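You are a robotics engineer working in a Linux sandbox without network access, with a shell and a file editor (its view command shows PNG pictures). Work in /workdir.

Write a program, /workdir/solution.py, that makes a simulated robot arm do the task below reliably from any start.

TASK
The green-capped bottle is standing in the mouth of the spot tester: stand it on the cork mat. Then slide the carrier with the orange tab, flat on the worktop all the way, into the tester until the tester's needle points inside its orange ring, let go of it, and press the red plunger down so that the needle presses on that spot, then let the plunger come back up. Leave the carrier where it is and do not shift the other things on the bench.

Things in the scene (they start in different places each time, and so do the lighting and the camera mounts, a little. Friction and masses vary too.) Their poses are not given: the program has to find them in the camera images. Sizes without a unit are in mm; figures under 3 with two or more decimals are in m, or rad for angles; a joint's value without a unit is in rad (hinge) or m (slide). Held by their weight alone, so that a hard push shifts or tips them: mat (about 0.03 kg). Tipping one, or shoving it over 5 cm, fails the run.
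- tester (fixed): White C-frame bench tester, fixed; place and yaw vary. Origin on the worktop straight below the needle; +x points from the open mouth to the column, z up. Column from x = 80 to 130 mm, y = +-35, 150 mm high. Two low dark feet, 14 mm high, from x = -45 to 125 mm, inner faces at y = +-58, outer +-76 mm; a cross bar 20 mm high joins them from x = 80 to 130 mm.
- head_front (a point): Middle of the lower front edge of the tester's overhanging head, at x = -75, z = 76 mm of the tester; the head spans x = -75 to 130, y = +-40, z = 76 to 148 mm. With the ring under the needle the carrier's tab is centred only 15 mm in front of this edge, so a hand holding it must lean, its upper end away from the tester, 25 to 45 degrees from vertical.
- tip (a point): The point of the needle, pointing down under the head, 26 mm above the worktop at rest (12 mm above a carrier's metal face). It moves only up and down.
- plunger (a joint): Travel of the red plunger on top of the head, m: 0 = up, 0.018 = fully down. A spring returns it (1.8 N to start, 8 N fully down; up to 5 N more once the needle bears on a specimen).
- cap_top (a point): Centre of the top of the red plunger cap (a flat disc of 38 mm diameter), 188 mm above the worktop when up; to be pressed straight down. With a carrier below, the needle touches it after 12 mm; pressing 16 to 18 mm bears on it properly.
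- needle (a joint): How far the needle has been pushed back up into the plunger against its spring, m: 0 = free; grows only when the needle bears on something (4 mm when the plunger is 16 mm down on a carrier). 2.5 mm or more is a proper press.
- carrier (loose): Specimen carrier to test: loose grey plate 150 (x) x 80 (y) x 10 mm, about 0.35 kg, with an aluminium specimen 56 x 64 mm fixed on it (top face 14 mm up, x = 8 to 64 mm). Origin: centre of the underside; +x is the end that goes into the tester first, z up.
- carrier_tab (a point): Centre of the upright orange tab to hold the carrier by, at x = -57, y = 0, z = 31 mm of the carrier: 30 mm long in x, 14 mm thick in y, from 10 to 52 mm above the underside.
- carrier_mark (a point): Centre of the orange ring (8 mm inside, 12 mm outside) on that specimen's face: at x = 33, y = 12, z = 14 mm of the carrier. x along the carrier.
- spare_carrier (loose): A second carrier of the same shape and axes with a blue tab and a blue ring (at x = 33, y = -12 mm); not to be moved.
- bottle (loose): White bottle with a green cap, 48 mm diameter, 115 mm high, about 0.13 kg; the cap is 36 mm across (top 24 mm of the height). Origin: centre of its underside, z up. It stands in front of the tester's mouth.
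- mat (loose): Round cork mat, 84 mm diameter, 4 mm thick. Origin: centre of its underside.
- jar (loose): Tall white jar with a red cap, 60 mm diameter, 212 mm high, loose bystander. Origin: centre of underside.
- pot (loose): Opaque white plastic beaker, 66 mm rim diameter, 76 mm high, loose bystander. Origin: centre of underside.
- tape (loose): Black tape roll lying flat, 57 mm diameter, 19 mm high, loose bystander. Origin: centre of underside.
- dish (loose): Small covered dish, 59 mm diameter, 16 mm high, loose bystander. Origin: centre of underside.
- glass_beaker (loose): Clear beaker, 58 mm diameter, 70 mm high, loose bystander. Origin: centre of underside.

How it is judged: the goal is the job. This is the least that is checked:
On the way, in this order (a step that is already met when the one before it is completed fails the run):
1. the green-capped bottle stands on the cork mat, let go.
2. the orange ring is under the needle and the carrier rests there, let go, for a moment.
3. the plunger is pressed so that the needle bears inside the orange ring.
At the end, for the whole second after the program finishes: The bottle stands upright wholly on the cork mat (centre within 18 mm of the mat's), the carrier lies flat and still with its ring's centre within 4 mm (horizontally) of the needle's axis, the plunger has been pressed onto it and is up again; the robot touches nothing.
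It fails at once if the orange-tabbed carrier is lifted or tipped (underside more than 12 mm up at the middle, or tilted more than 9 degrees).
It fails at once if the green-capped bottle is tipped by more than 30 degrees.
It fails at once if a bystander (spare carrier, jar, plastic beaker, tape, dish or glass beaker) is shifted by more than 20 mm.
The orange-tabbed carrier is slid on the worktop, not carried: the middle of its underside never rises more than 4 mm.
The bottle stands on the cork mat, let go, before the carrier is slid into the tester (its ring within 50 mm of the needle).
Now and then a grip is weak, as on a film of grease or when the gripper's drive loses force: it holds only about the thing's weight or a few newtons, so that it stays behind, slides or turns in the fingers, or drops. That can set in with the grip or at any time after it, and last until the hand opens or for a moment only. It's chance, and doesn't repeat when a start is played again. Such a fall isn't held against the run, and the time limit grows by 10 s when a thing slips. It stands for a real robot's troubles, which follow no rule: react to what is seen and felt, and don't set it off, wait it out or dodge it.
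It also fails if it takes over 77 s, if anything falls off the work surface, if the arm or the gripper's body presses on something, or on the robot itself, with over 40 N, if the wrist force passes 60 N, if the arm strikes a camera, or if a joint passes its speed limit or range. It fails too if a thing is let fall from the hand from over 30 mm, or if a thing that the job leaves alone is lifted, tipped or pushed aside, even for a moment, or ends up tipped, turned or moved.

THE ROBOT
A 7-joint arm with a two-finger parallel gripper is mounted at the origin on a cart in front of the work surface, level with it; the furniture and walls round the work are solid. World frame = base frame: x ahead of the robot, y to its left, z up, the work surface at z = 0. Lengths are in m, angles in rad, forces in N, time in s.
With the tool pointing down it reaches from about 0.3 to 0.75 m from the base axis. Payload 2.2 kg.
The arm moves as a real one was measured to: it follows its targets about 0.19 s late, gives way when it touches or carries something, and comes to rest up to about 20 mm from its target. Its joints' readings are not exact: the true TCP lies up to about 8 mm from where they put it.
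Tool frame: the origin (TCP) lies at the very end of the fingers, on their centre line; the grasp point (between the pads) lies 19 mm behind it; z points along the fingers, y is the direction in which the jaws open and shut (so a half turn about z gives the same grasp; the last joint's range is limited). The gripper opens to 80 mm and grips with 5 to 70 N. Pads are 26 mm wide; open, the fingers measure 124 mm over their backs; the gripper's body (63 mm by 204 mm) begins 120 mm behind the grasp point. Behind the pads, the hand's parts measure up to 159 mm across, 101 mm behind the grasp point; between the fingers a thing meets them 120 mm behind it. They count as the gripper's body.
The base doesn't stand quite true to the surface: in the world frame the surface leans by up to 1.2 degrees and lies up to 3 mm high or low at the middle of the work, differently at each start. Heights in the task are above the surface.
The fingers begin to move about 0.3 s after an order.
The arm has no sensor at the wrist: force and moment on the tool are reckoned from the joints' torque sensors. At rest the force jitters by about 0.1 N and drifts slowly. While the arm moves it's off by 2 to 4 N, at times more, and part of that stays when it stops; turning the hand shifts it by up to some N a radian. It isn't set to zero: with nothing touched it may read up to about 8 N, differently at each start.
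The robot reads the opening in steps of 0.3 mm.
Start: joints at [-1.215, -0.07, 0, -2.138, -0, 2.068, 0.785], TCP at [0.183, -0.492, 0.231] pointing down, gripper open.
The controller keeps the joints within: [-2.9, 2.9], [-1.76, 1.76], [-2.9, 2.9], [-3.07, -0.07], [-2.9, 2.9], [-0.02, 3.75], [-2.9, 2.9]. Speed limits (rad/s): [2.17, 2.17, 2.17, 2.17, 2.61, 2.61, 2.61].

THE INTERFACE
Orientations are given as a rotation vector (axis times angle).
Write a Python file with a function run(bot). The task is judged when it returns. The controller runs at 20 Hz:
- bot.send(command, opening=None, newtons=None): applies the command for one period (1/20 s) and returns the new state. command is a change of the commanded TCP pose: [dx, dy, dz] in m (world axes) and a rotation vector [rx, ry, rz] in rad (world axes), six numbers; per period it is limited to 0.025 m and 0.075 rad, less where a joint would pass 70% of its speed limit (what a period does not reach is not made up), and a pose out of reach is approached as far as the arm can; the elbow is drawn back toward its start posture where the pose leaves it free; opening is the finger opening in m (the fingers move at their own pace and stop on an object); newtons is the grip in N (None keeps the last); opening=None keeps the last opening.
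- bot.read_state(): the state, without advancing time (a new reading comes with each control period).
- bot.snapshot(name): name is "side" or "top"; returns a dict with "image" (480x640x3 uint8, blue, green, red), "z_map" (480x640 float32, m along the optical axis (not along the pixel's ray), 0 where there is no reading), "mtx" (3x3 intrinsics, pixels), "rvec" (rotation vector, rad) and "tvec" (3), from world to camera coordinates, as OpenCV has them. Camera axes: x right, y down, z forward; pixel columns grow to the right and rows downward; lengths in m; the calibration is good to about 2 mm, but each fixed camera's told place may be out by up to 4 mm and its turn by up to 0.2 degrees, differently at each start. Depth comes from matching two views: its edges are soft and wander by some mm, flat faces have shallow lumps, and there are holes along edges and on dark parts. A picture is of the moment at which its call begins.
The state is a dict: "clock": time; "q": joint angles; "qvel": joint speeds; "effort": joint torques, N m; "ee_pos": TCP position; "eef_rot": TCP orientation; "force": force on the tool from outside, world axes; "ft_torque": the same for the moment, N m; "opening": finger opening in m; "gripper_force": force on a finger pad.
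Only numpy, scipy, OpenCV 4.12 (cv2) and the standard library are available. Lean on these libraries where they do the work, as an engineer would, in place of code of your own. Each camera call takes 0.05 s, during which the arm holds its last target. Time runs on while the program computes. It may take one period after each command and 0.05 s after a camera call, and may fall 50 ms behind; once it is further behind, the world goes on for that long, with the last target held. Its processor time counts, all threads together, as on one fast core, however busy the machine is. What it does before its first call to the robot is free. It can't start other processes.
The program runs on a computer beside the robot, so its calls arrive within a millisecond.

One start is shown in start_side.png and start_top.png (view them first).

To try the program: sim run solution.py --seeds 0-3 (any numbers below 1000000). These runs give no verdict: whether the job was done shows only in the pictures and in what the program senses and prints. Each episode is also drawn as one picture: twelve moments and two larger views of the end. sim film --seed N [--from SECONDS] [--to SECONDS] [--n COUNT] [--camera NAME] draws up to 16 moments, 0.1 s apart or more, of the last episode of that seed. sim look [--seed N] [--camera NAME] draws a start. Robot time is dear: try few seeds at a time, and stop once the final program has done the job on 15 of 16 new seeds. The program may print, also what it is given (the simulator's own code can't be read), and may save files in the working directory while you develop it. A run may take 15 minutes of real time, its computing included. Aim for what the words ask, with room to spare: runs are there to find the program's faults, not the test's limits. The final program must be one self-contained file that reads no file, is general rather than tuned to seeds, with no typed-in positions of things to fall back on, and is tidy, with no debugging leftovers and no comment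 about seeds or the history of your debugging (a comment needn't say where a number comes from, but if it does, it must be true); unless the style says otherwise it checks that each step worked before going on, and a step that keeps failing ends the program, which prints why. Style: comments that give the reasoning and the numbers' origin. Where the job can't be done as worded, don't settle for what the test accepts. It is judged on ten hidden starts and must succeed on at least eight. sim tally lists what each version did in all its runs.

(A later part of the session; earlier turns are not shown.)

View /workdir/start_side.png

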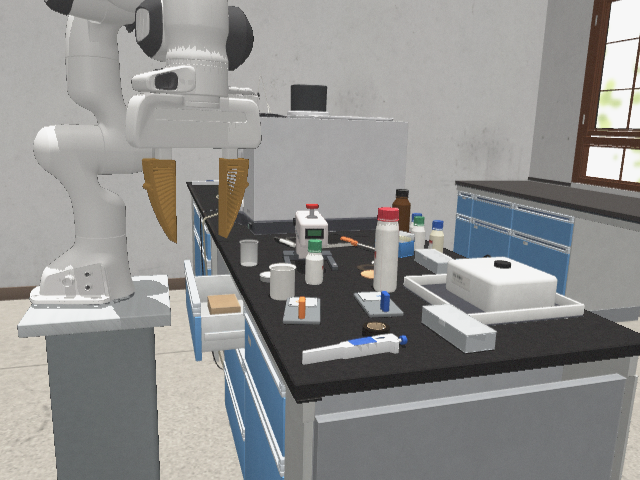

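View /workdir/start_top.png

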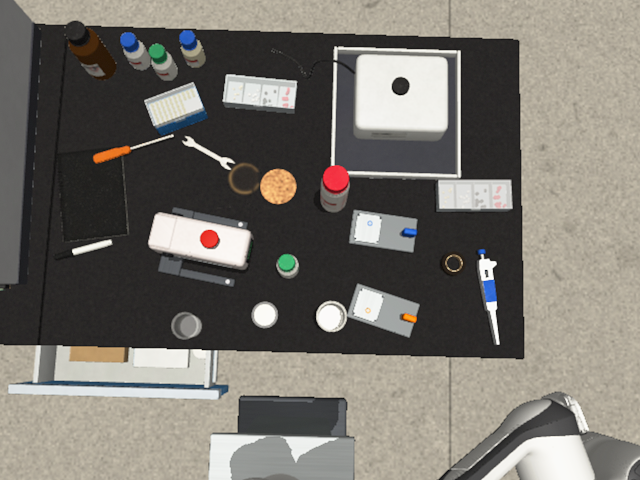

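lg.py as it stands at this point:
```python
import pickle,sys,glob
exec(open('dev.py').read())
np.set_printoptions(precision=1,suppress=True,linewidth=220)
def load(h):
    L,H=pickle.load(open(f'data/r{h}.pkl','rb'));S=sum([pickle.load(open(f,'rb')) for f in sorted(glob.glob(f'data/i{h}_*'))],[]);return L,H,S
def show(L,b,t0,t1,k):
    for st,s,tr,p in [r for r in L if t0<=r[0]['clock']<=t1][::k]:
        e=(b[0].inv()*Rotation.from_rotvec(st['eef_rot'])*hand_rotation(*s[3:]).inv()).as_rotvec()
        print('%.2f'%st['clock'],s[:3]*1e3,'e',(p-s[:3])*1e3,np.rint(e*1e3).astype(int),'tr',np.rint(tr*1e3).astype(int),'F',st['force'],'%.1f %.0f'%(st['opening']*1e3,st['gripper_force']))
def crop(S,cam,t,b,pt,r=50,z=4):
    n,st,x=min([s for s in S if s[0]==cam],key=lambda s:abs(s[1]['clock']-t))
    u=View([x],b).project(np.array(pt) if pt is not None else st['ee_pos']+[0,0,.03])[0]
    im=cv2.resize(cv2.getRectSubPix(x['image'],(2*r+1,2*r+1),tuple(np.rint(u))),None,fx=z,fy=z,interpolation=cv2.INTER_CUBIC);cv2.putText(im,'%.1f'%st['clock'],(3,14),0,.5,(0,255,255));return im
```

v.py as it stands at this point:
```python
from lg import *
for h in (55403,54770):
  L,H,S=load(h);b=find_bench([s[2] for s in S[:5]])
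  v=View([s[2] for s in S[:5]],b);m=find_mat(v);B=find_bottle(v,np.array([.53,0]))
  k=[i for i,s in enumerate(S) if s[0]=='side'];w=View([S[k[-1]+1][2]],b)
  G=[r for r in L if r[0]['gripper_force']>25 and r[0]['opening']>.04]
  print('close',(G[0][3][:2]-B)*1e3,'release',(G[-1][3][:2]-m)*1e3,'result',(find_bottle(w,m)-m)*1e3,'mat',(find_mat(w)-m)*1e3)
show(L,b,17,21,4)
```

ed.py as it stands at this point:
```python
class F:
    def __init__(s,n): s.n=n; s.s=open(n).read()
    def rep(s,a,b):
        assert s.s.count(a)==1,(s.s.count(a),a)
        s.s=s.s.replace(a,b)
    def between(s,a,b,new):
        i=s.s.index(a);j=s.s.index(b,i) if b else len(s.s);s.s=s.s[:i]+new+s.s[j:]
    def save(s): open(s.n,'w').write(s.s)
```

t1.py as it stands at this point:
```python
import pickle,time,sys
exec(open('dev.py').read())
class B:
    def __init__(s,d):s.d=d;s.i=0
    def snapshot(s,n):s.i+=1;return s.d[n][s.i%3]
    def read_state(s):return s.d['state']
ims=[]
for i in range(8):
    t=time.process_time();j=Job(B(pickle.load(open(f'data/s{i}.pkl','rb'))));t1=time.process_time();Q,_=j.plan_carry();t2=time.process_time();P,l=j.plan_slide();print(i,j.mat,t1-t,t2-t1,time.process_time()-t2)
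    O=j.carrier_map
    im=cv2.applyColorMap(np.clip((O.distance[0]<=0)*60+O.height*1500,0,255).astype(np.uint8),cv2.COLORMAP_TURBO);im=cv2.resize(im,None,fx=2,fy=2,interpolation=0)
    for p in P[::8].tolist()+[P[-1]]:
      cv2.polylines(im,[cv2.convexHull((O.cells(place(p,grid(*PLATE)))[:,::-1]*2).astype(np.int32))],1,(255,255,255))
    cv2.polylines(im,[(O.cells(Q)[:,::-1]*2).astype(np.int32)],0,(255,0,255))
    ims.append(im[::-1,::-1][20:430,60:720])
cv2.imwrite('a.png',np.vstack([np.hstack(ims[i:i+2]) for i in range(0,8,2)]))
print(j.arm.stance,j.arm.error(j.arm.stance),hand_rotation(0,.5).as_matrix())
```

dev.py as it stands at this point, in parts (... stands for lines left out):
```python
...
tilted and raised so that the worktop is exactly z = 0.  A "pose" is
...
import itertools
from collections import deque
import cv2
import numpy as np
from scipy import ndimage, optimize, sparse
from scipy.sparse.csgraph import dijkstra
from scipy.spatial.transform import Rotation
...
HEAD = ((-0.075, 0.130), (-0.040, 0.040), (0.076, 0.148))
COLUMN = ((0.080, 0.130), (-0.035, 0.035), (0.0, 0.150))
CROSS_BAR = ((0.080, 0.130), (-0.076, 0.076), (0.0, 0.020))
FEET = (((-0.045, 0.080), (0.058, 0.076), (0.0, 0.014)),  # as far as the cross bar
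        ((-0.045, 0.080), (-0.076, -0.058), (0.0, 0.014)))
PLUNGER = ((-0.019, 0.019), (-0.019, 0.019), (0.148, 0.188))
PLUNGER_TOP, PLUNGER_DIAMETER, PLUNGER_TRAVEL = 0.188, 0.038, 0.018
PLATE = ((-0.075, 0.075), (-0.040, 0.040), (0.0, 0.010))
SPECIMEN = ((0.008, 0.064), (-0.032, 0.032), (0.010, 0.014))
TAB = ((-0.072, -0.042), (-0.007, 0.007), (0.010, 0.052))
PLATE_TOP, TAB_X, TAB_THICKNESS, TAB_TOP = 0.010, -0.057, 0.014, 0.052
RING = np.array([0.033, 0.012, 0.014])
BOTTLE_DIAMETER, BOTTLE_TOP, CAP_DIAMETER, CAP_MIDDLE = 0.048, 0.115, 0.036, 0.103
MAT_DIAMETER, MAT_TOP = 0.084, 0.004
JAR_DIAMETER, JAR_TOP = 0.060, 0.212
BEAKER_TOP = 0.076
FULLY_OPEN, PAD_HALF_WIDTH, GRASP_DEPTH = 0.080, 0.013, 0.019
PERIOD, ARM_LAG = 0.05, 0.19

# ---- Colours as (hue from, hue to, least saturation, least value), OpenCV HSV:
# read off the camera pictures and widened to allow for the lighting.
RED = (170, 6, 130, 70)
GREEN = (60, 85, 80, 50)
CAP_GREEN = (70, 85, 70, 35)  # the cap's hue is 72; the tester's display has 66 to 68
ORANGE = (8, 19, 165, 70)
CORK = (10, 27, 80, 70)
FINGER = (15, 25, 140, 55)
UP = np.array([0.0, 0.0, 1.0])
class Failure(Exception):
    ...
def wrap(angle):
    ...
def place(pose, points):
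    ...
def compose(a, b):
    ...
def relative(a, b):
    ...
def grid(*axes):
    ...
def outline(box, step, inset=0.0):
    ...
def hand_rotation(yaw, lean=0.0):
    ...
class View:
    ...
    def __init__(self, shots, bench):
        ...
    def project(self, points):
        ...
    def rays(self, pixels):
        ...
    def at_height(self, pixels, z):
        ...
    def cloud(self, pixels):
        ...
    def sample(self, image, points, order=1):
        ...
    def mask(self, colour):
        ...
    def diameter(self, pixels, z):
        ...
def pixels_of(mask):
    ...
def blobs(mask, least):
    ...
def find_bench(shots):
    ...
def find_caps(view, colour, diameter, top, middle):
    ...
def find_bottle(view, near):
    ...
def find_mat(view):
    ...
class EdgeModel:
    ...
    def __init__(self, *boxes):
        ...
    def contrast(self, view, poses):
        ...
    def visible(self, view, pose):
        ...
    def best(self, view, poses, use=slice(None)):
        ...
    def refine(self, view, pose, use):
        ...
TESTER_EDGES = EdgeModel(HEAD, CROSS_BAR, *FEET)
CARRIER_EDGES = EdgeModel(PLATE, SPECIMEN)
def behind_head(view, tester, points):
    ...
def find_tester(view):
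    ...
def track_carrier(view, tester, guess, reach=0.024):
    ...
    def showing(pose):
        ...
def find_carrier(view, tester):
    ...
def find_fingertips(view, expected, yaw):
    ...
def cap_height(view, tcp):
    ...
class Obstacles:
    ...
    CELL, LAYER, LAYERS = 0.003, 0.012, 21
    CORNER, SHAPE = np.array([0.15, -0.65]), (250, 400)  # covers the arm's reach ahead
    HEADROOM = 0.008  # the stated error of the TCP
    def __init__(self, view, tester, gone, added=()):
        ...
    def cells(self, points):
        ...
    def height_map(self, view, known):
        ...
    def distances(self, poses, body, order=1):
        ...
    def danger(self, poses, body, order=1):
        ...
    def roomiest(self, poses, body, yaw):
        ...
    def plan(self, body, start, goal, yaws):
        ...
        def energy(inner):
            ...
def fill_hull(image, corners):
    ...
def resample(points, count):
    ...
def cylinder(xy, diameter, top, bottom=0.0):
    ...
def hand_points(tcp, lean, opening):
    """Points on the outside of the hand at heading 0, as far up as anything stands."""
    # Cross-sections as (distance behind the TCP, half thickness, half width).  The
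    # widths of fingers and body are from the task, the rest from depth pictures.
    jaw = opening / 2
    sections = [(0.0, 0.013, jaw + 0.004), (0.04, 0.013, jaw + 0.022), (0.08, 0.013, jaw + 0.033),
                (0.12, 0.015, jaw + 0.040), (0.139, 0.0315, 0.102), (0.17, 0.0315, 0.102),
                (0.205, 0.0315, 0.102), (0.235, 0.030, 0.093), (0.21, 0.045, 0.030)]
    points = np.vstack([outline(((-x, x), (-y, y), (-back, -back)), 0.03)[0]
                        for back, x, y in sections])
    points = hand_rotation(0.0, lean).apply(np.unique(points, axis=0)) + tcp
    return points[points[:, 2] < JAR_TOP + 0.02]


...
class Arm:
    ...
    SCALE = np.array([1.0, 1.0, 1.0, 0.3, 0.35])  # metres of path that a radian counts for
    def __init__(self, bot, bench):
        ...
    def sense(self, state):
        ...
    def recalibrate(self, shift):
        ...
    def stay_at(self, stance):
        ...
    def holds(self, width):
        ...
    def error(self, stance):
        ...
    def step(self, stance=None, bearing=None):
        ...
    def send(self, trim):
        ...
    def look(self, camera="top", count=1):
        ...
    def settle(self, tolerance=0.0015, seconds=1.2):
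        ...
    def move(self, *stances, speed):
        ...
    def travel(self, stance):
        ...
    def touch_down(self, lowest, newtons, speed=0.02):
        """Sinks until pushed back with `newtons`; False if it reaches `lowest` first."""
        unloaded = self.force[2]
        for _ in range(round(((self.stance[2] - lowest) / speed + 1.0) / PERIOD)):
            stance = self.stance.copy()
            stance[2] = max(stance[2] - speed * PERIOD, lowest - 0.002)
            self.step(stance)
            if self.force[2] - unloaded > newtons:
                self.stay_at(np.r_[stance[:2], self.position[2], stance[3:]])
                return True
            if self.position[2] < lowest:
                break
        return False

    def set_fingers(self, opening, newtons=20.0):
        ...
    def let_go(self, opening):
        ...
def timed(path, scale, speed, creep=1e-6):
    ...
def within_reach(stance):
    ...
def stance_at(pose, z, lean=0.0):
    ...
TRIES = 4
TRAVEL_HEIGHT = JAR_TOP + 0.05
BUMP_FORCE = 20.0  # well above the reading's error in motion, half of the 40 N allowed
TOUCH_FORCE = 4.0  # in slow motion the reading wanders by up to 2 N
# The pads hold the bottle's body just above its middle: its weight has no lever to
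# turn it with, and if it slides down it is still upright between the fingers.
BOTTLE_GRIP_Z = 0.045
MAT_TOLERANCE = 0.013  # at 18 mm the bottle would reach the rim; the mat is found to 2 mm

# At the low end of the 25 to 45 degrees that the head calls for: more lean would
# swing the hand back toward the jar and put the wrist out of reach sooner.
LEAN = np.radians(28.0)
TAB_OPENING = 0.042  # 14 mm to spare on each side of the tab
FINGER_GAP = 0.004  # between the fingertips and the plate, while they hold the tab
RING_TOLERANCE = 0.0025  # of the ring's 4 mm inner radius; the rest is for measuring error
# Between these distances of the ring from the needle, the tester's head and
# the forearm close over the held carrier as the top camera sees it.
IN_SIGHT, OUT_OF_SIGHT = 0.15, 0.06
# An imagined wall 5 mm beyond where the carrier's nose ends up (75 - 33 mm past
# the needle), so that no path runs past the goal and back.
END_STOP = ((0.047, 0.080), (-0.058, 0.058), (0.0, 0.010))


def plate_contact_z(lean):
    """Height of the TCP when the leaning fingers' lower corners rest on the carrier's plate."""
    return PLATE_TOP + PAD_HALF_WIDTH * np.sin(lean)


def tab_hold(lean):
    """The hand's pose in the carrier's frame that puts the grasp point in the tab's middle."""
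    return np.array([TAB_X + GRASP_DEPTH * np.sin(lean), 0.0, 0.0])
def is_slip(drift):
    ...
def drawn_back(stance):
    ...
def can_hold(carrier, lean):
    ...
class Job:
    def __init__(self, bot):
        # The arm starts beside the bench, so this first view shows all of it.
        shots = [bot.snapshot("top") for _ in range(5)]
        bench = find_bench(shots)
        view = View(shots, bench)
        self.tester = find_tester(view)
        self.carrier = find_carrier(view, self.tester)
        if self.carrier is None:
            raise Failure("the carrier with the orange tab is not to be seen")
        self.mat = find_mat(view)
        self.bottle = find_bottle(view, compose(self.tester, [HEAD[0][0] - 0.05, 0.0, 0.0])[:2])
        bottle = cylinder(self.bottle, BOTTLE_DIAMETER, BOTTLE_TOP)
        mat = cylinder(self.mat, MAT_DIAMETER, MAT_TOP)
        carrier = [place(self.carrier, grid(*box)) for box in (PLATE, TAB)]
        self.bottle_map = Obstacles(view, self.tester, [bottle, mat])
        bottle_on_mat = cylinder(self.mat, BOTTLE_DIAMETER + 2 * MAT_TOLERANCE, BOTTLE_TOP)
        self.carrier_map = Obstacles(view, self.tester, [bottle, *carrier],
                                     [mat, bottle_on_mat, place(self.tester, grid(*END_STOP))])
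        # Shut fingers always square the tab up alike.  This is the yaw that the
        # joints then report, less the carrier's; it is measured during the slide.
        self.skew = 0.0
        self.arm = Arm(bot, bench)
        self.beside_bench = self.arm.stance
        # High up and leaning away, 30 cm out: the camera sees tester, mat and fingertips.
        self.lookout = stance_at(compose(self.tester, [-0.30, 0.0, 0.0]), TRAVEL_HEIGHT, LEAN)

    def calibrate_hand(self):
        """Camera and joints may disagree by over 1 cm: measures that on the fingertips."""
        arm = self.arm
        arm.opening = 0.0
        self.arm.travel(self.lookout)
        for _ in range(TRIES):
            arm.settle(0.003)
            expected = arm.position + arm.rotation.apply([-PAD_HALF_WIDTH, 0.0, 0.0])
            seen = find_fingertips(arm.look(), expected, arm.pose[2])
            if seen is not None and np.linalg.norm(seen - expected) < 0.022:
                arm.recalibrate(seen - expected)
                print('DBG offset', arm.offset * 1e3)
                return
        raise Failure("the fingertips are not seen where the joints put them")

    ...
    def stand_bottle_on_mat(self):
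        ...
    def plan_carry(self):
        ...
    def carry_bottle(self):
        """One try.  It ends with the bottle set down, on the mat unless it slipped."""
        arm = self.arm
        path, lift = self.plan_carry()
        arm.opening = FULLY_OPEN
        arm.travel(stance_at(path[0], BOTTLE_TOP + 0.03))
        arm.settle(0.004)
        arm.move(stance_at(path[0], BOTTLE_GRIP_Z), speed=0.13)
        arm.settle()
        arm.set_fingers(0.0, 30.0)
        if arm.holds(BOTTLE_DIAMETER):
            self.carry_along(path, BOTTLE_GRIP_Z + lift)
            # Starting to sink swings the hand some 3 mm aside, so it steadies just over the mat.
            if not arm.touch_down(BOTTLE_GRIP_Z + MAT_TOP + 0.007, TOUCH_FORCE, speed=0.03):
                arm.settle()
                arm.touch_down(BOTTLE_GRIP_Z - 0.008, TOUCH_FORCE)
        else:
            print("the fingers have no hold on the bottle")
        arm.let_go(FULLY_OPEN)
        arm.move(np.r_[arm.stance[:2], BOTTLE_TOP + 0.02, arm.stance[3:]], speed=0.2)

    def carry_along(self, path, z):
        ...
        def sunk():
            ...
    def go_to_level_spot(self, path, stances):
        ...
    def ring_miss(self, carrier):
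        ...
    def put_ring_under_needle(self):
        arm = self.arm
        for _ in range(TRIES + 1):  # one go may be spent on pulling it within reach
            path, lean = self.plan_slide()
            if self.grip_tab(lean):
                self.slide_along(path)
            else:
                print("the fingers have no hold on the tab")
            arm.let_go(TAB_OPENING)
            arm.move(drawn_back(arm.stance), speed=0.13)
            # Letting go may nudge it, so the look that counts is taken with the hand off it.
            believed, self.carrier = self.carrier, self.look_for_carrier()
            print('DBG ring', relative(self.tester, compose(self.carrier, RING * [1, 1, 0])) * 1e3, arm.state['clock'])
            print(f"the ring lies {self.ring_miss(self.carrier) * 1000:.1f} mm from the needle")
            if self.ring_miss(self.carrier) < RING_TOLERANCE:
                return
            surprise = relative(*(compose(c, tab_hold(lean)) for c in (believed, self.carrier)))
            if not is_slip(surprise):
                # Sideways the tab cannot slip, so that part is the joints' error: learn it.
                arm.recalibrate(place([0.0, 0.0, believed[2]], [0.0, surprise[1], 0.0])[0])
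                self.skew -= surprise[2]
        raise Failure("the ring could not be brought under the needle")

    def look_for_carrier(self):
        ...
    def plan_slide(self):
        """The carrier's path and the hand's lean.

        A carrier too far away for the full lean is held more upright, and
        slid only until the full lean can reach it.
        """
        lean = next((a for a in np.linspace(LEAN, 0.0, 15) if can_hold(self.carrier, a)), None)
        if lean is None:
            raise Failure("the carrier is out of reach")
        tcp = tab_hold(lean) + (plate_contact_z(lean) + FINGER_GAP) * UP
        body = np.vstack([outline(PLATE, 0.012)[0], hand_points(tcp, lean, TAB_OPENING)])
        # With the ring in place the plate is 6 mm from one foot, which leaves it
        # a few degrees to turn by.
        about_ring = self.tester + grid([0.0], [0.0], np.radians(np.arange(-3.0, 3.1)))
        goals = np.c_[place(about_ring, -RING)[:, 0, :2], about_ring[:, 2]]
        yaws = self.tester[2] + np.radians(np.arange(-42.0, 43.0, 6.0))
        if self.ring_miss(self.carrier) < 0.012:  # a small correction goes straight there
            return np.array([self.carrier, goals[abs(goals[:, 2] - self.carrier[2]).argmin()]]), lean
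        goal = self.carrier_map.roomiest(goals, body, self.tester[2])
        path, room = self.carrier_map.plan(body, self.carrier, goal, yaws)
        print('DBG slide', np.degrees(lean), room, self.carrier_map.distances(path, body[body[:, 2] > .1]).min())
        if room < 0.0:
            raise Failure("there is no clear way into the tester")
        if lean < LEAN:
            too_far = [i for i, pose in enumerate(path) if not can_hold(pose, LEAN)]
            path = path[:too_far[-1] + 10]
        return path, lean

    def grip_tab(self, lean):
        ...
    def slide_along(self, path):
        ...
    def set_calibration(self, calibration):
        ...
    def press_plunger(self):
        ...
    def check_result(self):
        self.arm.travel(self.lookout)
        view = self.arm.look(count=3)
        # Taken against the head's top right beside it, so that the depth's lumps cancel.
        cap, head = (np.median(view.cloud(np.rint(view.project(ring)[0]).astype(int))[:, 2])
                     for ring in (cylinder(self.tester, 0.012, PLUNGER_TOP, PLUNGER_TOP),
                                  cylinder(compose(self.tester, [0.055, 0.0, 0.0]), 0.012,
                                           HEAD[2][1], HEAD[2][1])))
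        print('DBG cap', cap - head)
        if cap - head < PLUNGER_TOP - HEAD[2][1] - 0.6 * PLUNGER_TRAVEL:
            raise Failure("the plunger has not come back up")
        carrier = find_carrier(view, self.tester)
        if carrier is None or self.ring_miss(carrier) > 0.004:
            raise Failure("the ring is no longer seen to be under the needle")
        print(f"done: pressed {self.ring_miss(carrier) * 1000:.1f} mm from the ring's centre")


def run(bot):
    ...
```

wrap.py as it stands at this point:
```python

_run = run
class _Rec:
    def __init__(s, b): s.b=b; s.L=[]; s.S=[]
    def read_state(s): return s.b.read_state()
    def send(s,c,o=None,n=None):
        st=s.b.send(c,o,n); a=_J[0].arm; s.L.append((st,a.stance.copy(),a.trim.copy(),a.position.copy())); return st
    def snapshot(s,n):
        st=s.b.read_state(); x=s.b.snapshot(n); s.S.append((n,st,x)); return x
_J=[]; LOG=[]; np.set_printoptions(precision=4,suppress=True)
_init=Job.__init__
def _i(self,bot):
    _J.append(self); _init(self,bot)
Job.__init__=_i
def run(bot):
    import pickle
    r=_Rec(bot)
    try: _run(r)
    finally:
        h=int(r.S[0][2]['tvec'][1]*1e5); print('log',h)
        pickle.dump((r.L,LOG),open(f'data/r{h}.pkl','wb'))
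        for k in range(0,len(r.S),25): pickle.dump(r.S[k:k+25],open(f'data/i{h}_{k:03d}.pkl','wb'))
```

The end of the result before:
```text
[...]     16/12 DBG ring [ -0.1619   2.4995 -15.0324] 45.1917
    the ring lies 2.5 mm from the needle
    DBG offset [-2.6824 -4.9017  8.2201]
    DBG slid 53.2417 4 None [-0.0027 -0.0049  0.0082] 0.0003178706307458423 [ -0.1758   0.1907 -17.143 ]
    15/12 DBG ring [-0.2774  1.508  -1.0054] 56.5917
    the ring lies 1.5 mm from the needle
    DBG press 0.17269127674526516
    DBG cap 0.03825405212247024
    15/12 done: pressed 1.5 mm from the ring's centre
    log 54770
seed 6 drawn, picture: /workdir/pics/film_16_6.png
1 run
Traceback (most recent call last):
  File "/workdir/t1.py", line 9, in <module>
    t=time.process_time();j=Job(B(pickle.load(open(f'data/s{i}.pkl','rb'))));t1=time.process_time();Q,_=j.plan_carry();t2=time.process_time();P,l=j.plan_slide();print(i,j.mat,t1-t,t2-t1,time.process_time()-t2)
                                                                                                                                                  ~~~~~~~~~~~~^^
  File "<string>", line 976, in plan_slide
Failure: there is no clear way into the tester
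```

```bash
cd /workdir; cat > mc.py <<'E'
import dev as d, numpy as np
from multiprocessing import Pool
np.set_printoptions(precision=0,suppress=True,linewidth=200)
d.find_caps=lambda *a:[]
d.Obstacles.height_map=lambda s,v,k:np.zeros(s.SHAPE)
def one(c):
    T,jar,pot=c;T=np.array(T);out=[]
    O=d.Obstacles(None,T,[],[d.cylinder(jar,.06,.212),d.cylinder(pot,.075,.076)])
    for lean in np.radians([25.5,28,31]):
        tcp=d.tab_hold(lean)+(d.plate_contact_z(lean)+d.FINGER_GAP)*d.UP
        body=np.vstack([d.outline(d.PLATE,.012)[0],d.hand_points(tcp,lean,d.TAB_OPENING)])
        a=T+d.grid([0.],[0.],np.radians(np.arange(-3,3.1)));G=np.c_[d.place(a,-d.RING)[:,0,:2],a[:,2]]
        g=O.roomiest(G,body,T[2]);P,r=O.plan(body,np.array([.55,-.25,1.57]),g,T[2]+np.radians(np.arange(-42,43,6.)))
        D=O.distances(P,body);z=body[:,2]
        out.append(np.array([D[:,z<.011].min(),D[:,(z>.011)&(z<.1)].min(),D[:,z>.1].min(),D[-1,z>.1].min(),max(d.relative(T,d.compose(p,d.RING*[1,1,0]))[0] for p in P)])*1e3)
    return out
C=[]
for y in (.135,.15,.18):
  for yaw in (1.36,1.43,1.5): C.append(((.537,y,yaw),(.41,-.092),(.69,-.085)))
  for yaw in (1.64,1.71,1.78): C.append(((.553,y,yaw),(.69,-.085),(.41,-.092)))
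with Pool(4) as p:
  for c,o in zip(C,p.map(one,C)):print(c[0],c[1],*o)
E
OMP_NUM_THREADS=1 python3 mc.py; cat > v.py <<'E'
from lg import *
for i in range(8):
  d=pickle.load(open(f'data/s{i}.pkl','rb'));b=find_bench(d['top']);v=View(d['top'],b);T=find_tester(v);j=find_caps(v,RED,.06,.212,.2)[0];print(j*1e3,relative(T,np.r_[j,0])*1e3)
L,H,S=load(54770);b=find_bench([s[2] for s in S[:5]])
for t,m in H:print(t,m*1e3)
show(L,b,39,43.5,5);print();show(L,b,56,67,5)
E
python3 v.py | grep -v DBG
```

```text
(0.537, 0.135, 1.36) (0.41, -0.092) [ 5. 13.  9. 12. 12.] [ 4. 10.  4.  4. 18.] [ 3.  9. -2. -2. 23.]
(0.537, 0.135, 1.43) (0.41, -0.092) [ 3. 28.  6.  7.  0.] [ 3. 28.  2.  2.  0.] [ 3. 28. -2. -2.  0.]
(0.537, 0.135, 1.5) (0.41, -0.092) [ 3. 27. 13. 15.  0.] [ 3. 27. 10. 10.  0.] [ 3. 27.  6.  6.  0.]
(0.553, 0.135, 1.64) (0.69, -0.085) [ 4. 24.  1.  1.  0.] [ 4. 24. -3. -3.  0.] [ 4. 24. -7. -7.  0.]
(0.553, 0.135, 1.71) (0.69, -0.085) [ 4. 14.  5.  5. 13.] [ 4. 11. -3. -3. 19.] [ 4.  9. -9. -9. 25.]
(0.553, 0.135, 1.78) (0.69, -0.085) [ 4. 13.  8.  8. 13.] [ 3. 11.  1.  1. 19.] [ 2.  9. -8. -8. 23.]
(0.537, 0.15, 1.36) (0.41, -0.092) [ 3. 28.  6. 24.  0.] [ 5. 21. 10. 18.  5.] [ 5. 16.  9. 10. 16.]
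(0.537, 0.15, 1.43) (0.41, -0.092) [ 5. 28. 10. 18.  0.] [ 3. 29.  2. 14.  0.] [ 3. 31. -4.  5.  0.]
(0.537, 0.15, 1.5) (0.41, -0.092) [ 5. 28. 15. 19.  0.] [ 4. 28. 15. 16.  0.] [ 3. 27. 13. 15.  0.]
(0.553, 0.15, 1.64) (0.69, -0.085) [ 3. 26.  5. 10.  0.] [ 4. 27.  5.  5.  0.] [ 4. 27.  1.  1.  0.]
(0.553, 0.15, 1.71) (0.69, -0.085) [ 4. 28.  4. 17.  0.] [ 4. 22. 10. 10.  8.] [ 4. 16.  3.  3. 18.]
(0.553, 0.15, 1.78) (0.69, -0.085) [ 5. 28.  8. 21.  0.] [ 4. 20. 10. 16.  8.] [ 4. 15.  7.  7. 18.]
(0.537, 0.18, 1.36) (0.41, -0.092) [ 5. 28. 17. 37.  0.] [ 5. 31. 14. 42.  0.] [ 5. 33. 12. 36.  0.]
(0.537, 0.18, 1.43) (0.41, -0.092) [ 5. 28. 20. 37.  0.] [ 5. 31. 18. 39.  0.] [ 5. 32. 15. 30.  0.]
(0.537, 0.18, 1.5) (0.41, -0.092) [ 5. 28. 23. 37.  0.] [ 5. 31. 22. 37.  0.] [ 5. 31. 20. 28.  0.]
(0.553, 0.18, 1.64) (0.69, -0.085) [ 5. 28. 21. 34.  0.] [ 5. 31. 20. 26.  0.] [ 5. 33. 15. 18.  0.]
(0.553, 0.18, 1.71) (0.69, -0.085) [ 5. 28. 19. 37.  0.] [ 5. 31. 17. 36.  0.] [ 5. 33. 11. 27.  0.]
(0.553, 0.18, 1.78) (0.69, -0.085) [ 5. 28. 16. 36.  0.] [ 5. 29. 13. 41.  0.] [ 5. 29. 10. 35.  0.]
[693.1 -79.3] [ -190.9  -182.  -1370.6]
[677.2 -88.2] [ -285.4   -94.9 -1713.7]
[414.1 -91.6] [ -256.     83.2 -1393.7]
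[401.8 -84.8] [ -221.2   133.1 -1581.1]
[392.9 -87.7] [ -268.7   116.5 -1394.3]
[674.8 -81.3] [ -237.6  -145.9 -1469.3]
[405.9 -85.9] [ -239.2   125.2 -1507.7]
[681.7 -79.8] [ -236.5  -161.4 -1449.1]
24.9833 [ -0.3   1.1 -20.1]
25.2333 [ -0.4   1.  -21.8]
25.4833 [ -0.3   0.8 -24.1]
25.7333 [  0.7  -1.6 -20.4]
25.9833 [  1.   -2.7 -25.3]
26.2333 [  1.2  -2.7 -24.8]
26.4833 [  1.5  -2.7 -21.1]
26.7333 [  1.6  -2.7 -20.2]
26.9833 [  1.7  -2.7 -19.5]
35.5917 [  1.8  -3.2 -10.4]
35.8417 [  1.8  -3.2 -11. ]
36.0917 [ 1.9 -3.3 -5.4]
36.3417 [  1.8  -3.5 -10.7]
36.5917 [ 1.9 -3.9 -8.2]
36.8417 [  1.4  -4.4 -13.7]
37.0917 [  1.1  -4.6 -14.4]
37.3417 [  0.9  -4.8 -14.2]
37.5917 [  0.8  -5.  -12.8]
37.8417 [  0.8  -5.1 -10.1]
38.0917 [  0.5  -5.2 -10.3]
38.3417 [ 0.6 -5.2 -5.1]
38.5917 [ 0.5 -4.9 -2.4]
38.8417 [ 0.  -5.  -3.4]
39.0917 [ 0.2 -5.2  1.4]
39.3417 [-0.8 -5.1 -8.2]
39.04 [558.7  -6.   20. ] e [  1.7 -13.5  -0.8] [ 0 -1 18] tr [ -1  12   0  10  -8 -28] F [-2.5  2.2  5. ] 11.6 40
39.34 [556.9  12.6  20. ] e [  2.6 -13.9  -0.8] [ 1 -1 29] tr [ -3  13   0   9  -5 -26] F [-1.5  0.9  5.6] 11.6 40
39.64 [554.8  29.1  20. ] e [  2.1 -11.8  -0.7] [ 0  0 31] tr [ -4  11   0   8  -4 -27] F [-2.7 -1.3  5.4] 11.6 40
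39.89 [553.4  41.1  20. ] e [  1.5 -10.9  -0.7] [ 0  0 32] tr [ -5  10   0   8  -4 -24] F [0.5 2.4 4.6] 11.6 40
40.14 [552.6  48.7  20. ] e [ 0.4 -6.6 -0.6] [ 0  0 22] tr [ -5  11   0   7  -4 -27] F [-0.   1.4  5.7] 11.6 40
40.39 [552.2  53.5  20. ] e [-0.6 -3.2 -0.6] [-1  1 15] tr [ -4   9   0   8  -5 -26] F [-1.4  2.4  4.1] 11.6 40
40.64 [551.9  56.7  20. ] e [-0.8 -3.6 -0.5] [ 1  1 11] tr [ -2   9   0   9  -8 -26] F [-1.3  2.3  5. ] 11.6 40
40.89 [551.7  59.   20. ] e [-0.1 -2.5 -0.5] [0 1 6] tr [ -1  11   0   7 -10 -26] F [-1.3  2.1  3.7] 11.6 40
41.14 [551.5  61.   20. ] e [ 0.8 -0.6 -0.5] [ 0 -1  6] tr [ -1   9  -1   8  -9 -24] F [-1.   1.   3.9] 11.6 40
41.39 [551.4  62.5  20. ] e [ 0.7 -1.3 -0.5] [ 2 -1  5] tr [ -2   8  -2   7  -7 -24] F [-0.2  0.2  4.8] 11.6 40
41.64 [551.4  63.   20. ] e [ 0.5 -0.8 -0.5] [-1 -1  0] tr [ -3   9  -2   6  -5 -24] F [-0.8 -0.2  4.3] 11.6 40
41.89 [551.5  63.5  19.5] e [0. 0. 0.] [-1  0  0] tr [ -2   7   0   8  -5 -13] F [-0.1  0.5  4.9] 11.6 40
42.14 [551.5  63.5  19.5] e [ 0.  -0.1  0. ] [-1  0  0] tr [ 0  4  1  9 -7 -5] F [0.5 2.  3.8] 11.6 40
42.39 [551.5  63.5  19.5] e [ 0.  -0.1  0. ] [-1  0  0] tr [ 1  4  1  9 -7 -5] F [0.9 2.6 2.4] 14.0 1
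42.64 [551.5  63.5  19.5] e [-0.2  0.4 -0.2] [-2  0  1] tr [ 1  4  1  9 -7 -5] F [0.6 2.5 1.5] 37.5 0
42.89 [551.5  63.5  19.5] e [-0.3  0.6 -0.4] [-3  0  2] tr [ 1  4  1  9 -7 -5] F [1.  2.6 1.5] 42.0 0
43.14 [551.1  58.5  29.1] e [  0.1   4.9 -10.2] [-4  0  0] tr [ 1  4  2 14 -7 -7] F [1.1 3.  1.9] 42.0 0
43.39 [550.3  48.5  48. ] e [  0.8   9.7 -24.2] [ 0  1 -4] tr [ 1  3  7 21 -9 -3] F [1.6 2.5 1.1] 42.0 0

56.04 [540.5 -36.2 262. ] e [  8.2  64.9 -17.8] [ -3 -12  -6] tr [ 0  3  2 10 -7 -4] F [0.  6.4 4.4] 42.0 0
56.29 [ 531.2 -117.4  262. ] e [ 5.8 77.1  2.2] [ -5  -4 -27] tr [ 1  4  1 10 -8 -4] F [0.1 2.4 2.9] 42.0 0
56.54 [ 527.1 -153.3  262. ] e [-0.3 32.  -0.9] [  3  -6 -26] tr [ 1  4  1 10 -8 -4] F [-1.2  2.6  1.6] 42.0 0
56.94 [ 528.  -137.8  262. ] e [  0.6 -14.9  -0.5] [ 26  -2 -25] tr [ 1  0  3  5 -3 13] F [0.2 3.1 2.1] 42.0 0
57.19 [531.7 -79.4 262. ] e [ -1.6 -59.5  -0.8] [ 93   8 -33] tr [ 1  2  2  8 -6  6] F [-1.3  2.9  0.9] 31.3 0
57.44 [536.5  -4.3 262. ] e [  4.4 -69.1  -0.5] [107  21 -45] tr [ 1  3  2  9 -7  1] F [-0.4  3.1 -0. ] 6.3 0
57.69 [541.2  70.9 262. ] e [ -0.3 -59.4   1.6] [ 98  27 -46] tr [ 1  3  2 10 -8 -2] F [0.2 4.7 2.7] 0.6 0
57.94 [544.9 128.7 242.4] e [ -5.5 -49.2  19.8] [ 69  25 -36] tr [ 1  3  2 10 -8 -3] F [-0.8  3.8  0.8] 0.6 0
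58.19 [545.9 144.9 208.2] e [-6.5 -8.6 37.9] [18  9 -4] tr [ 1  3  1 10 -8 -3] F [-2.   6.2  1.7] 0.6 0
58.44 [545.9 144.9 200. ] e [-3.1  3.3  6.9] [ 5 14  3] tr [  4   0  -1   3 -18  -9] F [-0.7  5.1  0. ] 0.6 0
58.69 [545.9 144.9 200. ] e [ 2.1 -3.7 -5.1] [ 1  5 -3] tr [  4   2   3  -1 -30  -8] F [-2.8  3.6  0.1] 0.6 0
58.94 [545.9 144.9 200. ] e [ 1.9  3.4 -0.1] [-1 -6  3] tr [  2   2   5  -2 -31  -7] F [-2.1  4.1 -1. ] 0.6 0
59.19 [545.9 144.9 200. ] e [2.1 0.5 1.9] [-4 -6 -5] tr [ -1  -1   3   1 -21 -10] F [ 0.2  3.7 -1.2] 0.6 0
59.44 [545.9 144.9 200. ] e [ 0.5 -3.9 -1.3] [-7 -2 -7] tr [ -3   2   3   9 -15   0] F [ 0.1  4.2 -0.2] 0.6 0
59.69 [545.9 144.9 197.8] e [-0.7  0.1  1. ] [-8 -2 -1] tr [ -2   4   5  18 -12   6] F [-1.2  4.8 -0.3] 0.6 0
59.94 [545.9 144.9 194. ] e [-0.2 -1.6  4.7] [-3 -1 -3] tr [-1  5  5 28 -9 10] F [0.9 4.3 0.1] 0.6 0
60.19 [545.9 144.9 190.3] e [-1.3 -1.6  7.3] [-1  5  1] tr [ -1   7   2  30 -10  13] F [0.4 4.6 1.6] 0.6 0
60.44 [545.9 144.9 186.5] e [-3.   0.3  5.6] [-1  3  3] tr [  2   7  -1  32 -18   8] F [-1.8  4.6  1.5] 0.6 1
60.69 [545.9 144.9 182.8] e [-2.6  0.1  5.4] [1 2 2] tr [  6   7  -4  32 -22   4] F [-3.5  5.4  3. ] 0.6 2
60.94 [545.9 144.9 179. ] e [-2.3  0.2  5.1] [0 2 2] tr [  8   7  -6  30 -25   1] F [-3.7  5.7  4.9] 0.6 2
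61.19 [545.9 144.9 175.3] e [-1.9  0.2  5. ] [0 2 1] tr [ 11   7  -8  30 -29  -2] F [-5.6  4.2  6.9] 0.6 4
61.44 [545.9 144.9 171.5] e [-1.8  0.2  6.9] [1 0 1] tr [ 13   6 -12  30 -31  -4] F [-7.9  4.6  9.6] 0.6 5
61.69 [545.9 144.9 167.8] e [-1.6  0.2  6.7] [0 1 0] tr [ 15   6 -15  29 -32  -5] F [-9.   5.3 12.6] 0.6 6
61.94 [545.9 144.9 164. ] e [-1.3  0.3  9.2] [0 0 0] tr [ 18   5 -20  28 -34  -4] F [-11.7   5.   17.9] 0.6 9
62.19 [545.9 144.9 172.7] e [-1.1  0.3 -0.3] [ 1 -2 -1] tr [ 19   5 -22  28 -32  -4] F [-12.6   4.7  18.8] 0.6 9
62.44 [545.9 144.9 172.7] e [-1.   0.3  0.2] [ 1 -2 -2] tr [ 21   4 -22  26 -29  -1] F [-12.7   5.2  17.7] 0.6 9
62.69 [545.9 144.9 176.9] e [-2.   0.5 -0.7] [-1  0 -1] tr [  4   3  -1  12 -10   0] F [-5.9  4.5  9.2] 0.6 4
62.94 [545.9 144.9 187.7] e [-1.9  0.2 -8.7] [-2  0 -1] tr [ 7  3 -5 13 -9  2] F [-5.6  4.5  7.3] 0.6 4
63.19 [545.9 144.9 197.3] e [ -1.6  -0.  -14.1] [-3  4 -2] tr [  9   3  -2  17 -13   4] F [-5.1  4.2  3.3] 0.6 2
63.44 [545.9 144.9 202. ] e [ 6.  -0.9 -9.1] [  0 -11  -5] tr [  7   3   4  21 -12  10] F [-1.8  3.1 -0. ] 0.6 0
63.69 [545.4 137.  232.7] e [  7.2   6.2 -32.9] [-16  -3   9] tr [ 0  5  8 21  0 15] F [-1.2  4.  -1.2] 0.6 0
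63.94 [542.5  90.6 261.1] e [  6.7  46.3 -30.7] [-67 -15  39] tr [ 1  4  4 16 -6  5] F [-0.9  7.7  0.3] 0.6 0
64.19 [537.8  16.1 262. ] e [10.9 68.9 -2.5] [-101  -16   50] tr [ 2  4  2 14 -9  1] F [0.  4.5 2.7] 0.6 0
64.44 [533. -59. 262.] e [10.8 61.4 -2.8] [-102   -3   47] tr [  2   4   1  13 -10  -1] F [-0.2  2.7 -0.8] 0.6 0
64.69 [ 528.8 -125.9  262. ] e [ 1.1 58.1 -4.6] [-88   3  38] tr [  2   4   1  13 -11  -2] F [-1.4  4.1  0.8] 0.6 0
64.94 [ 527.  -153.9  262. ] e [-3.1 22.9 -4. ] [-40   2   4] tr [  2   4   0  13 -11  -2] F [-0.4  1.8  1.8] 0.6 0
```

```bash
cd /workdir; cat > v.py <<'E'
from lg import *
import __main__
def model(step,inset):
    m=EdgeModel(PLATE);m.points,m.normals=outline(PLATE,step,inset);return m
Ms=[model(.005,.004),model(.002,.003)];E=[]
def test(v,C):
    r=[]
    for m in Ms:
        use=m.visible(v,C)&(m.points[:,0]<-.042)
        p,a=m.refine(v,compose(C,[.001,.001,.01]),use);r+=list(relative(compose(C,RING*[1,1,0]),compose(p,RING*[1,1,0]))*1e3)
    E.append(r)
import lg
for i in range(8):
  d=pickle.load(open(f'data/s{i}.pkl','rb'));b=find_bench(d['top']);v=View(d['top'],b);T=find_tester(v)
  for col in ((8,19,165,70),(100,118,150,70)):
    lg.ORANGE=col;test(v,find_carrier(v,T))
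E=np.array(E);print(E);print(E.mean(0),E.std(0))
L,H,S=load(54770);b=find_bench([s[2] for s in S[:5]])
cv2.imwrite('a.png',np.hstack([crop(S,'top',t,b,[.55,.06,0],30,10) for t in (45.1,56.5)]))
E
python3 v.py | grep -v DBG
```

View /workdir/a.png

```text
[[ 0.2  0.2  2.1  0.2  0.2  1.5]
 [ 0.2  0.1  0.6  0.2 -0.1 -0.5]
 [ 1.1  0.2  1.   1.1  0.1 -0.6]
 [ 0.9  0.4  3.2  0.9  0.4  3.1]
 [ 0.5  0.2  1.5  0.5  0.4  4.3]
 [ 0.5 -0.   0.   0.5  0.   0. ]
 [ 0.5  0.2  4.5  0.5  0.2  5.1]
 [ 0.9 -0.2 -2.6  0.9 -0.2 -3.7]
 [ 0.7  0.2  0.4  0.7  0.2  0.3]
 [ 0.5 -0.   0.8  0.5  0.1  1.1]
 [ 0.8  0.   1.2  0.8  0.1  1.2]
 [ 1.  -0.  -0.5  1.1 -0.  -0.5]
 [ 1.1  0.5  6.4  1.2  0.4  5.2]
 [ 1.2  0.4  2.6  1.2  0.2  1.4]
 [ 0.8 -0.1 -0.6  0.8 -0.1 -0.7]
 [ 0.7  0.3  3.2  0.7  0.2  2. ]]
[0.7 0.1 1.5 0.7 0.1 1.2] [0.3 0.2 2.1 0.3 0.2 2.3]
```

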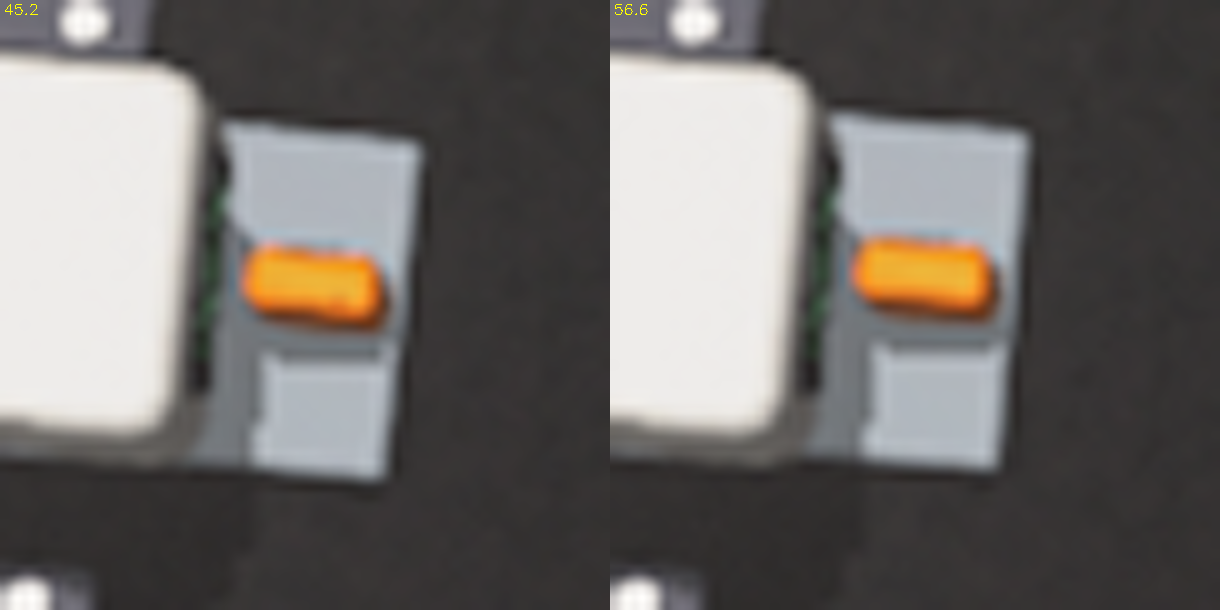

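```bash
cd /workdir; python3 - <<'E'
from ed import F
f=F('dev.py')
f.between("# An imagined wall","\n\ndef plate_contact_z","")
f.rep("""[bottle, *carrier],
                                     [mat, bottle_on_mat, place(self.tester, grid(*END_STOP))])""","[bottle, *carrier], [mat, bottle_on_mat])")
f.rep("np.radians(28.0)","np.radians(26.0)")
f.rep("TRAVEL_HEIGHT, LEAN)\n","TRAVEL_HEIGHT, 0.5)\n")
f.rep("(0.235, 0.030, 0.093), (0.21, 0.045, 0.030)]","(0.22, 0.030, 0.088), (0.235, 0.012, 0.093),\n                (0.21, 0.045, 0.030)]")
f.between("        path, room = self.carrier_map.plan(body, self.carrier, goal, yaws)","        print('DBG slide'",'''        path, room = self.carrier_map.plan(body, self.carrier, goal, yaws)
        if self.carrier_map.distances(path, hand).min() < 0.012:
            # The wide hand is pinched by the jar.  Going in 12 mm too far, and then
            # back, may let it swing round in front of the jar with more room.
            too_deep = compose(goal, [0.012, 0.0, 0.0])
            detour = np.vstack([self.carrier_map.plan(body, self.carrier, too_deep, yaws)[0], goal])
            path = min(path, detour, key=lambda poses: self.carrier_map.danger(poses, body).max())
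            room = self.carrier_map.distances(path, body).min()
''')
f.rep("        body = np.vstack([outline(PLATE, 0.012)[0], hand_points(tcp, lean, TAB_OPENING)])","        hand = hand_points(tcp, lean, TAB_OPENING)\n        body = np.vstack([outline(PLATE, 0.012)[0], hand])")
f.rep("distances(path, body[body[:, 2] > .1]).min())","distances(path, hand).min(), len(path))")
f.rep("""            stance[2] = max(stance[2] - speed * PERIOD, lowest - 0.002)
""","""            stance[2] = max(stance[2] - speed * PERIOD, lowest - 0.002)
            if self.force[2] - unloaded > TOUCH_FORCE:  # friction holds it: do not strain sideways
                stance[:2] = self.position[:2]
""")
f.rep("""            if self.ring_miss(self.carrier) < RING_TOLERANCE:
                return
""","""            # Another go takes 12 s and pressing 10 s; without that time, inside the ring must do.
            hurry = arm.state["clock"] > TIME_LIMIT - 22.0
            if self.ring_miss(self.carrier) < (RING_RADIUS - 0.0007 if hurry else RING_TOLERANCE):
                return
""")
f.rep("PERIOD, ARM_LAG = 0.05, 0.19","PERIOD, TIME_LIMIT = 0.05, 77.0")
f.rep("RING = np.array([0.033, 0.012, 0.014])","RING, RING_RADIUS = np.array([0.033, 0.012, 0.014]), 0.004")
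f.rep("self.ring_miss(carrier) > 0.004","self.ring_miss(carrier) > RING_RADIUS")
f.rep("            arm.settle()\n            stopped = arm.touch_down(stop - 0.01, 20.0, speed=0.015)","            arm.settle(0.003)\n            stopped = arm.touch_down(stop - 0.01, 20.0)")
f.save()
f=F('wrap.py')
f.rep("    try: _run(r)\n","    try:\n        _run(r); [r.snapshot('side') for _ in range(4)]\n")
f.save()
E
rm -f data/i5*; OMP_NUM_THREADS=1 python3 t1.py | grep -E "slide|Error" ; cat dev.py wrap.py > try.py;  sim run try.py --seeds 10-13
```

```text
DBG slide 26.0 0.0049361621537605295 0.01859085318137086 80
DBG slide 26.0 0.004717399650211528 0.017978062263585746 80
DBG slide 26.0 0.004233253946421365 0.009988372948849852 81
DBG slide 26.0 0.005317038447635857 0.011159776603436646 80
DBG slide 26.0 0.0038096463328626453 0.024619632707786044 80
DBG slide 26.0 0.0051726743047989035 0.017650233125709805 80
DBG slide 20.42857142857143 0.004608519811142148 0.019472638428521295 80
DBG slide 26.0 0.00449020929251454 0.029133557336738183 80
seed 10: ran (47.03 s, 1.07 s of it while the program computed)
  peaks (forces smoothed over 0.04 s; joint_speed as a share of its limit): {'wrist_N': 23.72, 'joint_speed': 0.32}
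  printed:
    DBG tester [ 0.6026 -0.869   9.969 ] 107 139
    DBG offset [2.5325 7.5917 0.    ]
    DBG ends [0.046  0.0489]
    DBG carry 0.015 0.040981156631132894 [113.8662 103.8662]
    the bottle stands 8 mm from the mat's centre
    DBG slide 26.0 0.004058430198941483 0.017200957999947968 80
    DBG offset [ 2.5325  7.5917 -0.756 ]
    12/51 12/47 12/35 DBG slid 34.1833 43 [ 0.0007  0.0075 -0.0067] [-0.002   0.0069 -0.0008] 0.023838142902364967 [  0.1807  -0.6747 -55.2708]
    17/14 DBG ring [ -0.4103   0.3585 -39.0278] 37.5333
    the ring lies 0.5 mm from the needle
    DBG press 0.17123817769518704
    DBG cap 0.03757426777872752
    17/14 done: pressed 0.5 mm from the ring's centre
    log 55653
seed 11: ran (62.18 s, 1.97 s of it while the program computed)
  peaks (forces smoothed over 0.04 s; joint_speed as a share of its limit): {'wrist_N': 22.56, 'joint_speed': 0.35}
  printed:
    DBG tester [ 0.1249 -0.6663 -1.1734] 124 143
    DBG offset [-2.4347  5.6429  0.    ]
    DBG ends [0.0044 0.0503]
    DBG carry 0.015 -0.002190133198159974 [103.2811 103.2811]
    DBG carry 0.033 0.004406367318520333 [103.2811 103.2811]
    DBG carry 0.096 0.03183279473357913 [103.2811 103.2811]
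    61;62;62;62;60;63;61;60;61;61;62;61;62;61;64;66;61;64;64;63;63;62;63;62;63;the bottle stands 10 mm from the mat's centre
    DBG slide 26.0 0.003366504818046305 0.011279211328328263 80
    DBG offset [-2.4347  5.6429 -1.5413]
    18/50 13/35 11/23 DBG slid 38.175 4 [-0.0052  0.0055 -0.0126] [-0.0072  0.0004 -0.0015] -0.007079799366260908 [ 0.5844  0.0409 15.6111]
    16/15 DBG ring [-1.1903  2.4239 18.007 ] 41.525
    the ring lies 2.7 mm from the needle
    DBG offset [-9.3361  0.792  -0.9107]
    DBG slid 50.075 17 None [-0.0093  0.0008 -0.0009] -0.009475681290081028 [ 0.0492  0.6436 17.5905]
    18/15 DBG ring [ 0.566   0.7693 27.5682] 53.425
    the ring lies 1.0 mm from the needle
    DBG press 0.1716088402665451
    DBG cap 0.03982401154873416
    18/15 done: pressed 0.9 mm from the ring's centre
    log 57138
seed 12: ran (48.35 s, 1.3 s of it while the program computed)
  peaks (forces smoothed over 0.04 s; joint_speed as a share of its limit): {'wrist_N': 22.89, 'joint_speed': 0.33}
  printed:
    DBG tester [ 0.3262 -1.2708  2.4437] 105 143
    DBG offset [1.6445 7.7619 0.    ]
    DBG ends [0.0355 0.0473]
    DBG carry 0.015 0.005756930759919967 [100.196 120.196]
    DBG carry 0.033 0.030174646800979685 [100.196 120.196]
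    59;60;59;60;60;60;60;60;59;60;60;63;61;61;60;60;60;60;60;61;60;the bottle stands 11 mm from the mat's centre
    DBG slide 26.0 0.005084982697918547 0.019179997340510953 80
    DBG offset [ 1.6445  7.7619 -4.1086]
    12/39 12/27 12/16 DBG slid 36.2 4 [ 0.0002  0.0074 -0.0073] [-0.0015  0.0064 -0.0041] 0.009463776805896718 [ 0.5734  0.0647 -0.3708]
    16/15 DBG ring [ 0.7439  0.2426 -0.8147] 39.55
    the ring lies 0.8 mm from the needle
    DBG press 0.1713636471488417
    DBG cap 0.04151248275155517
    16/15 done: pressed 0.8 mm from the ring's centre
    log 55625
seed 13: ran (54.56 s, 1.41 s of it while the program computed)
  peaks (forces smoothed over 0.04 s; joint_speed as a share of its limit): {'wrist_N': 21.94, 'joint_speed': 0.33}
  printed:
    DBG tester [-0.096  -1.0802  5.0656] 119 139
    DBG offset [3.7003 5.6797 0.    ]
    DBG ends [0.0213 0.1158]
    DBG carry 0.015 0.00774325036109969 [163.3468 163.3468]
    DBG carry 0.033 0.021342785794810314 [163.3468 163.3468]
    60;60;62;61;62;61;61;62;62;61;60;61;61;61;60;61;61;61;61;61;61;61;61;62;62;63;64;64;63;63;62;62;62;62;64;62;61;62;the bottle stands 10 mm from the mat's centre
    DBG slide 26.0 0.0048743522617954475 0.02438911251745966 80
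    DBG offset [ 3.7003  5.6797 -4.2745]
    16/51 12/38 11/24 DBG slid 41.8083 9 [ 0.0019  0.0047 -0.0069] [ 0.0003  0.0032 -0.0043] 0.006271294242224834 [ 0.4723 -0.2613 -3.2968]
    18/16 DBG ring [-1.3409  0.3404 -5.1113] 45.1583
    the ring lies 1.4 mm from the needle
    DBG press 0.17005795409068328
    DBG cap 0.04078023633368366
    18/16 done: pressed 1.4 mm from the ring's centre
    log 54397
seed 10 drawn, picture: /workdir/pics/film_20_10.png
seed 11 drawn, picture: /workdir/pics/film_20_11.png
seed 12 drawn, picture: /workdir/pics/film_20_12.png
seed 13 drawn, picture: /workdir/pics/film_20_13.png
4 run
```

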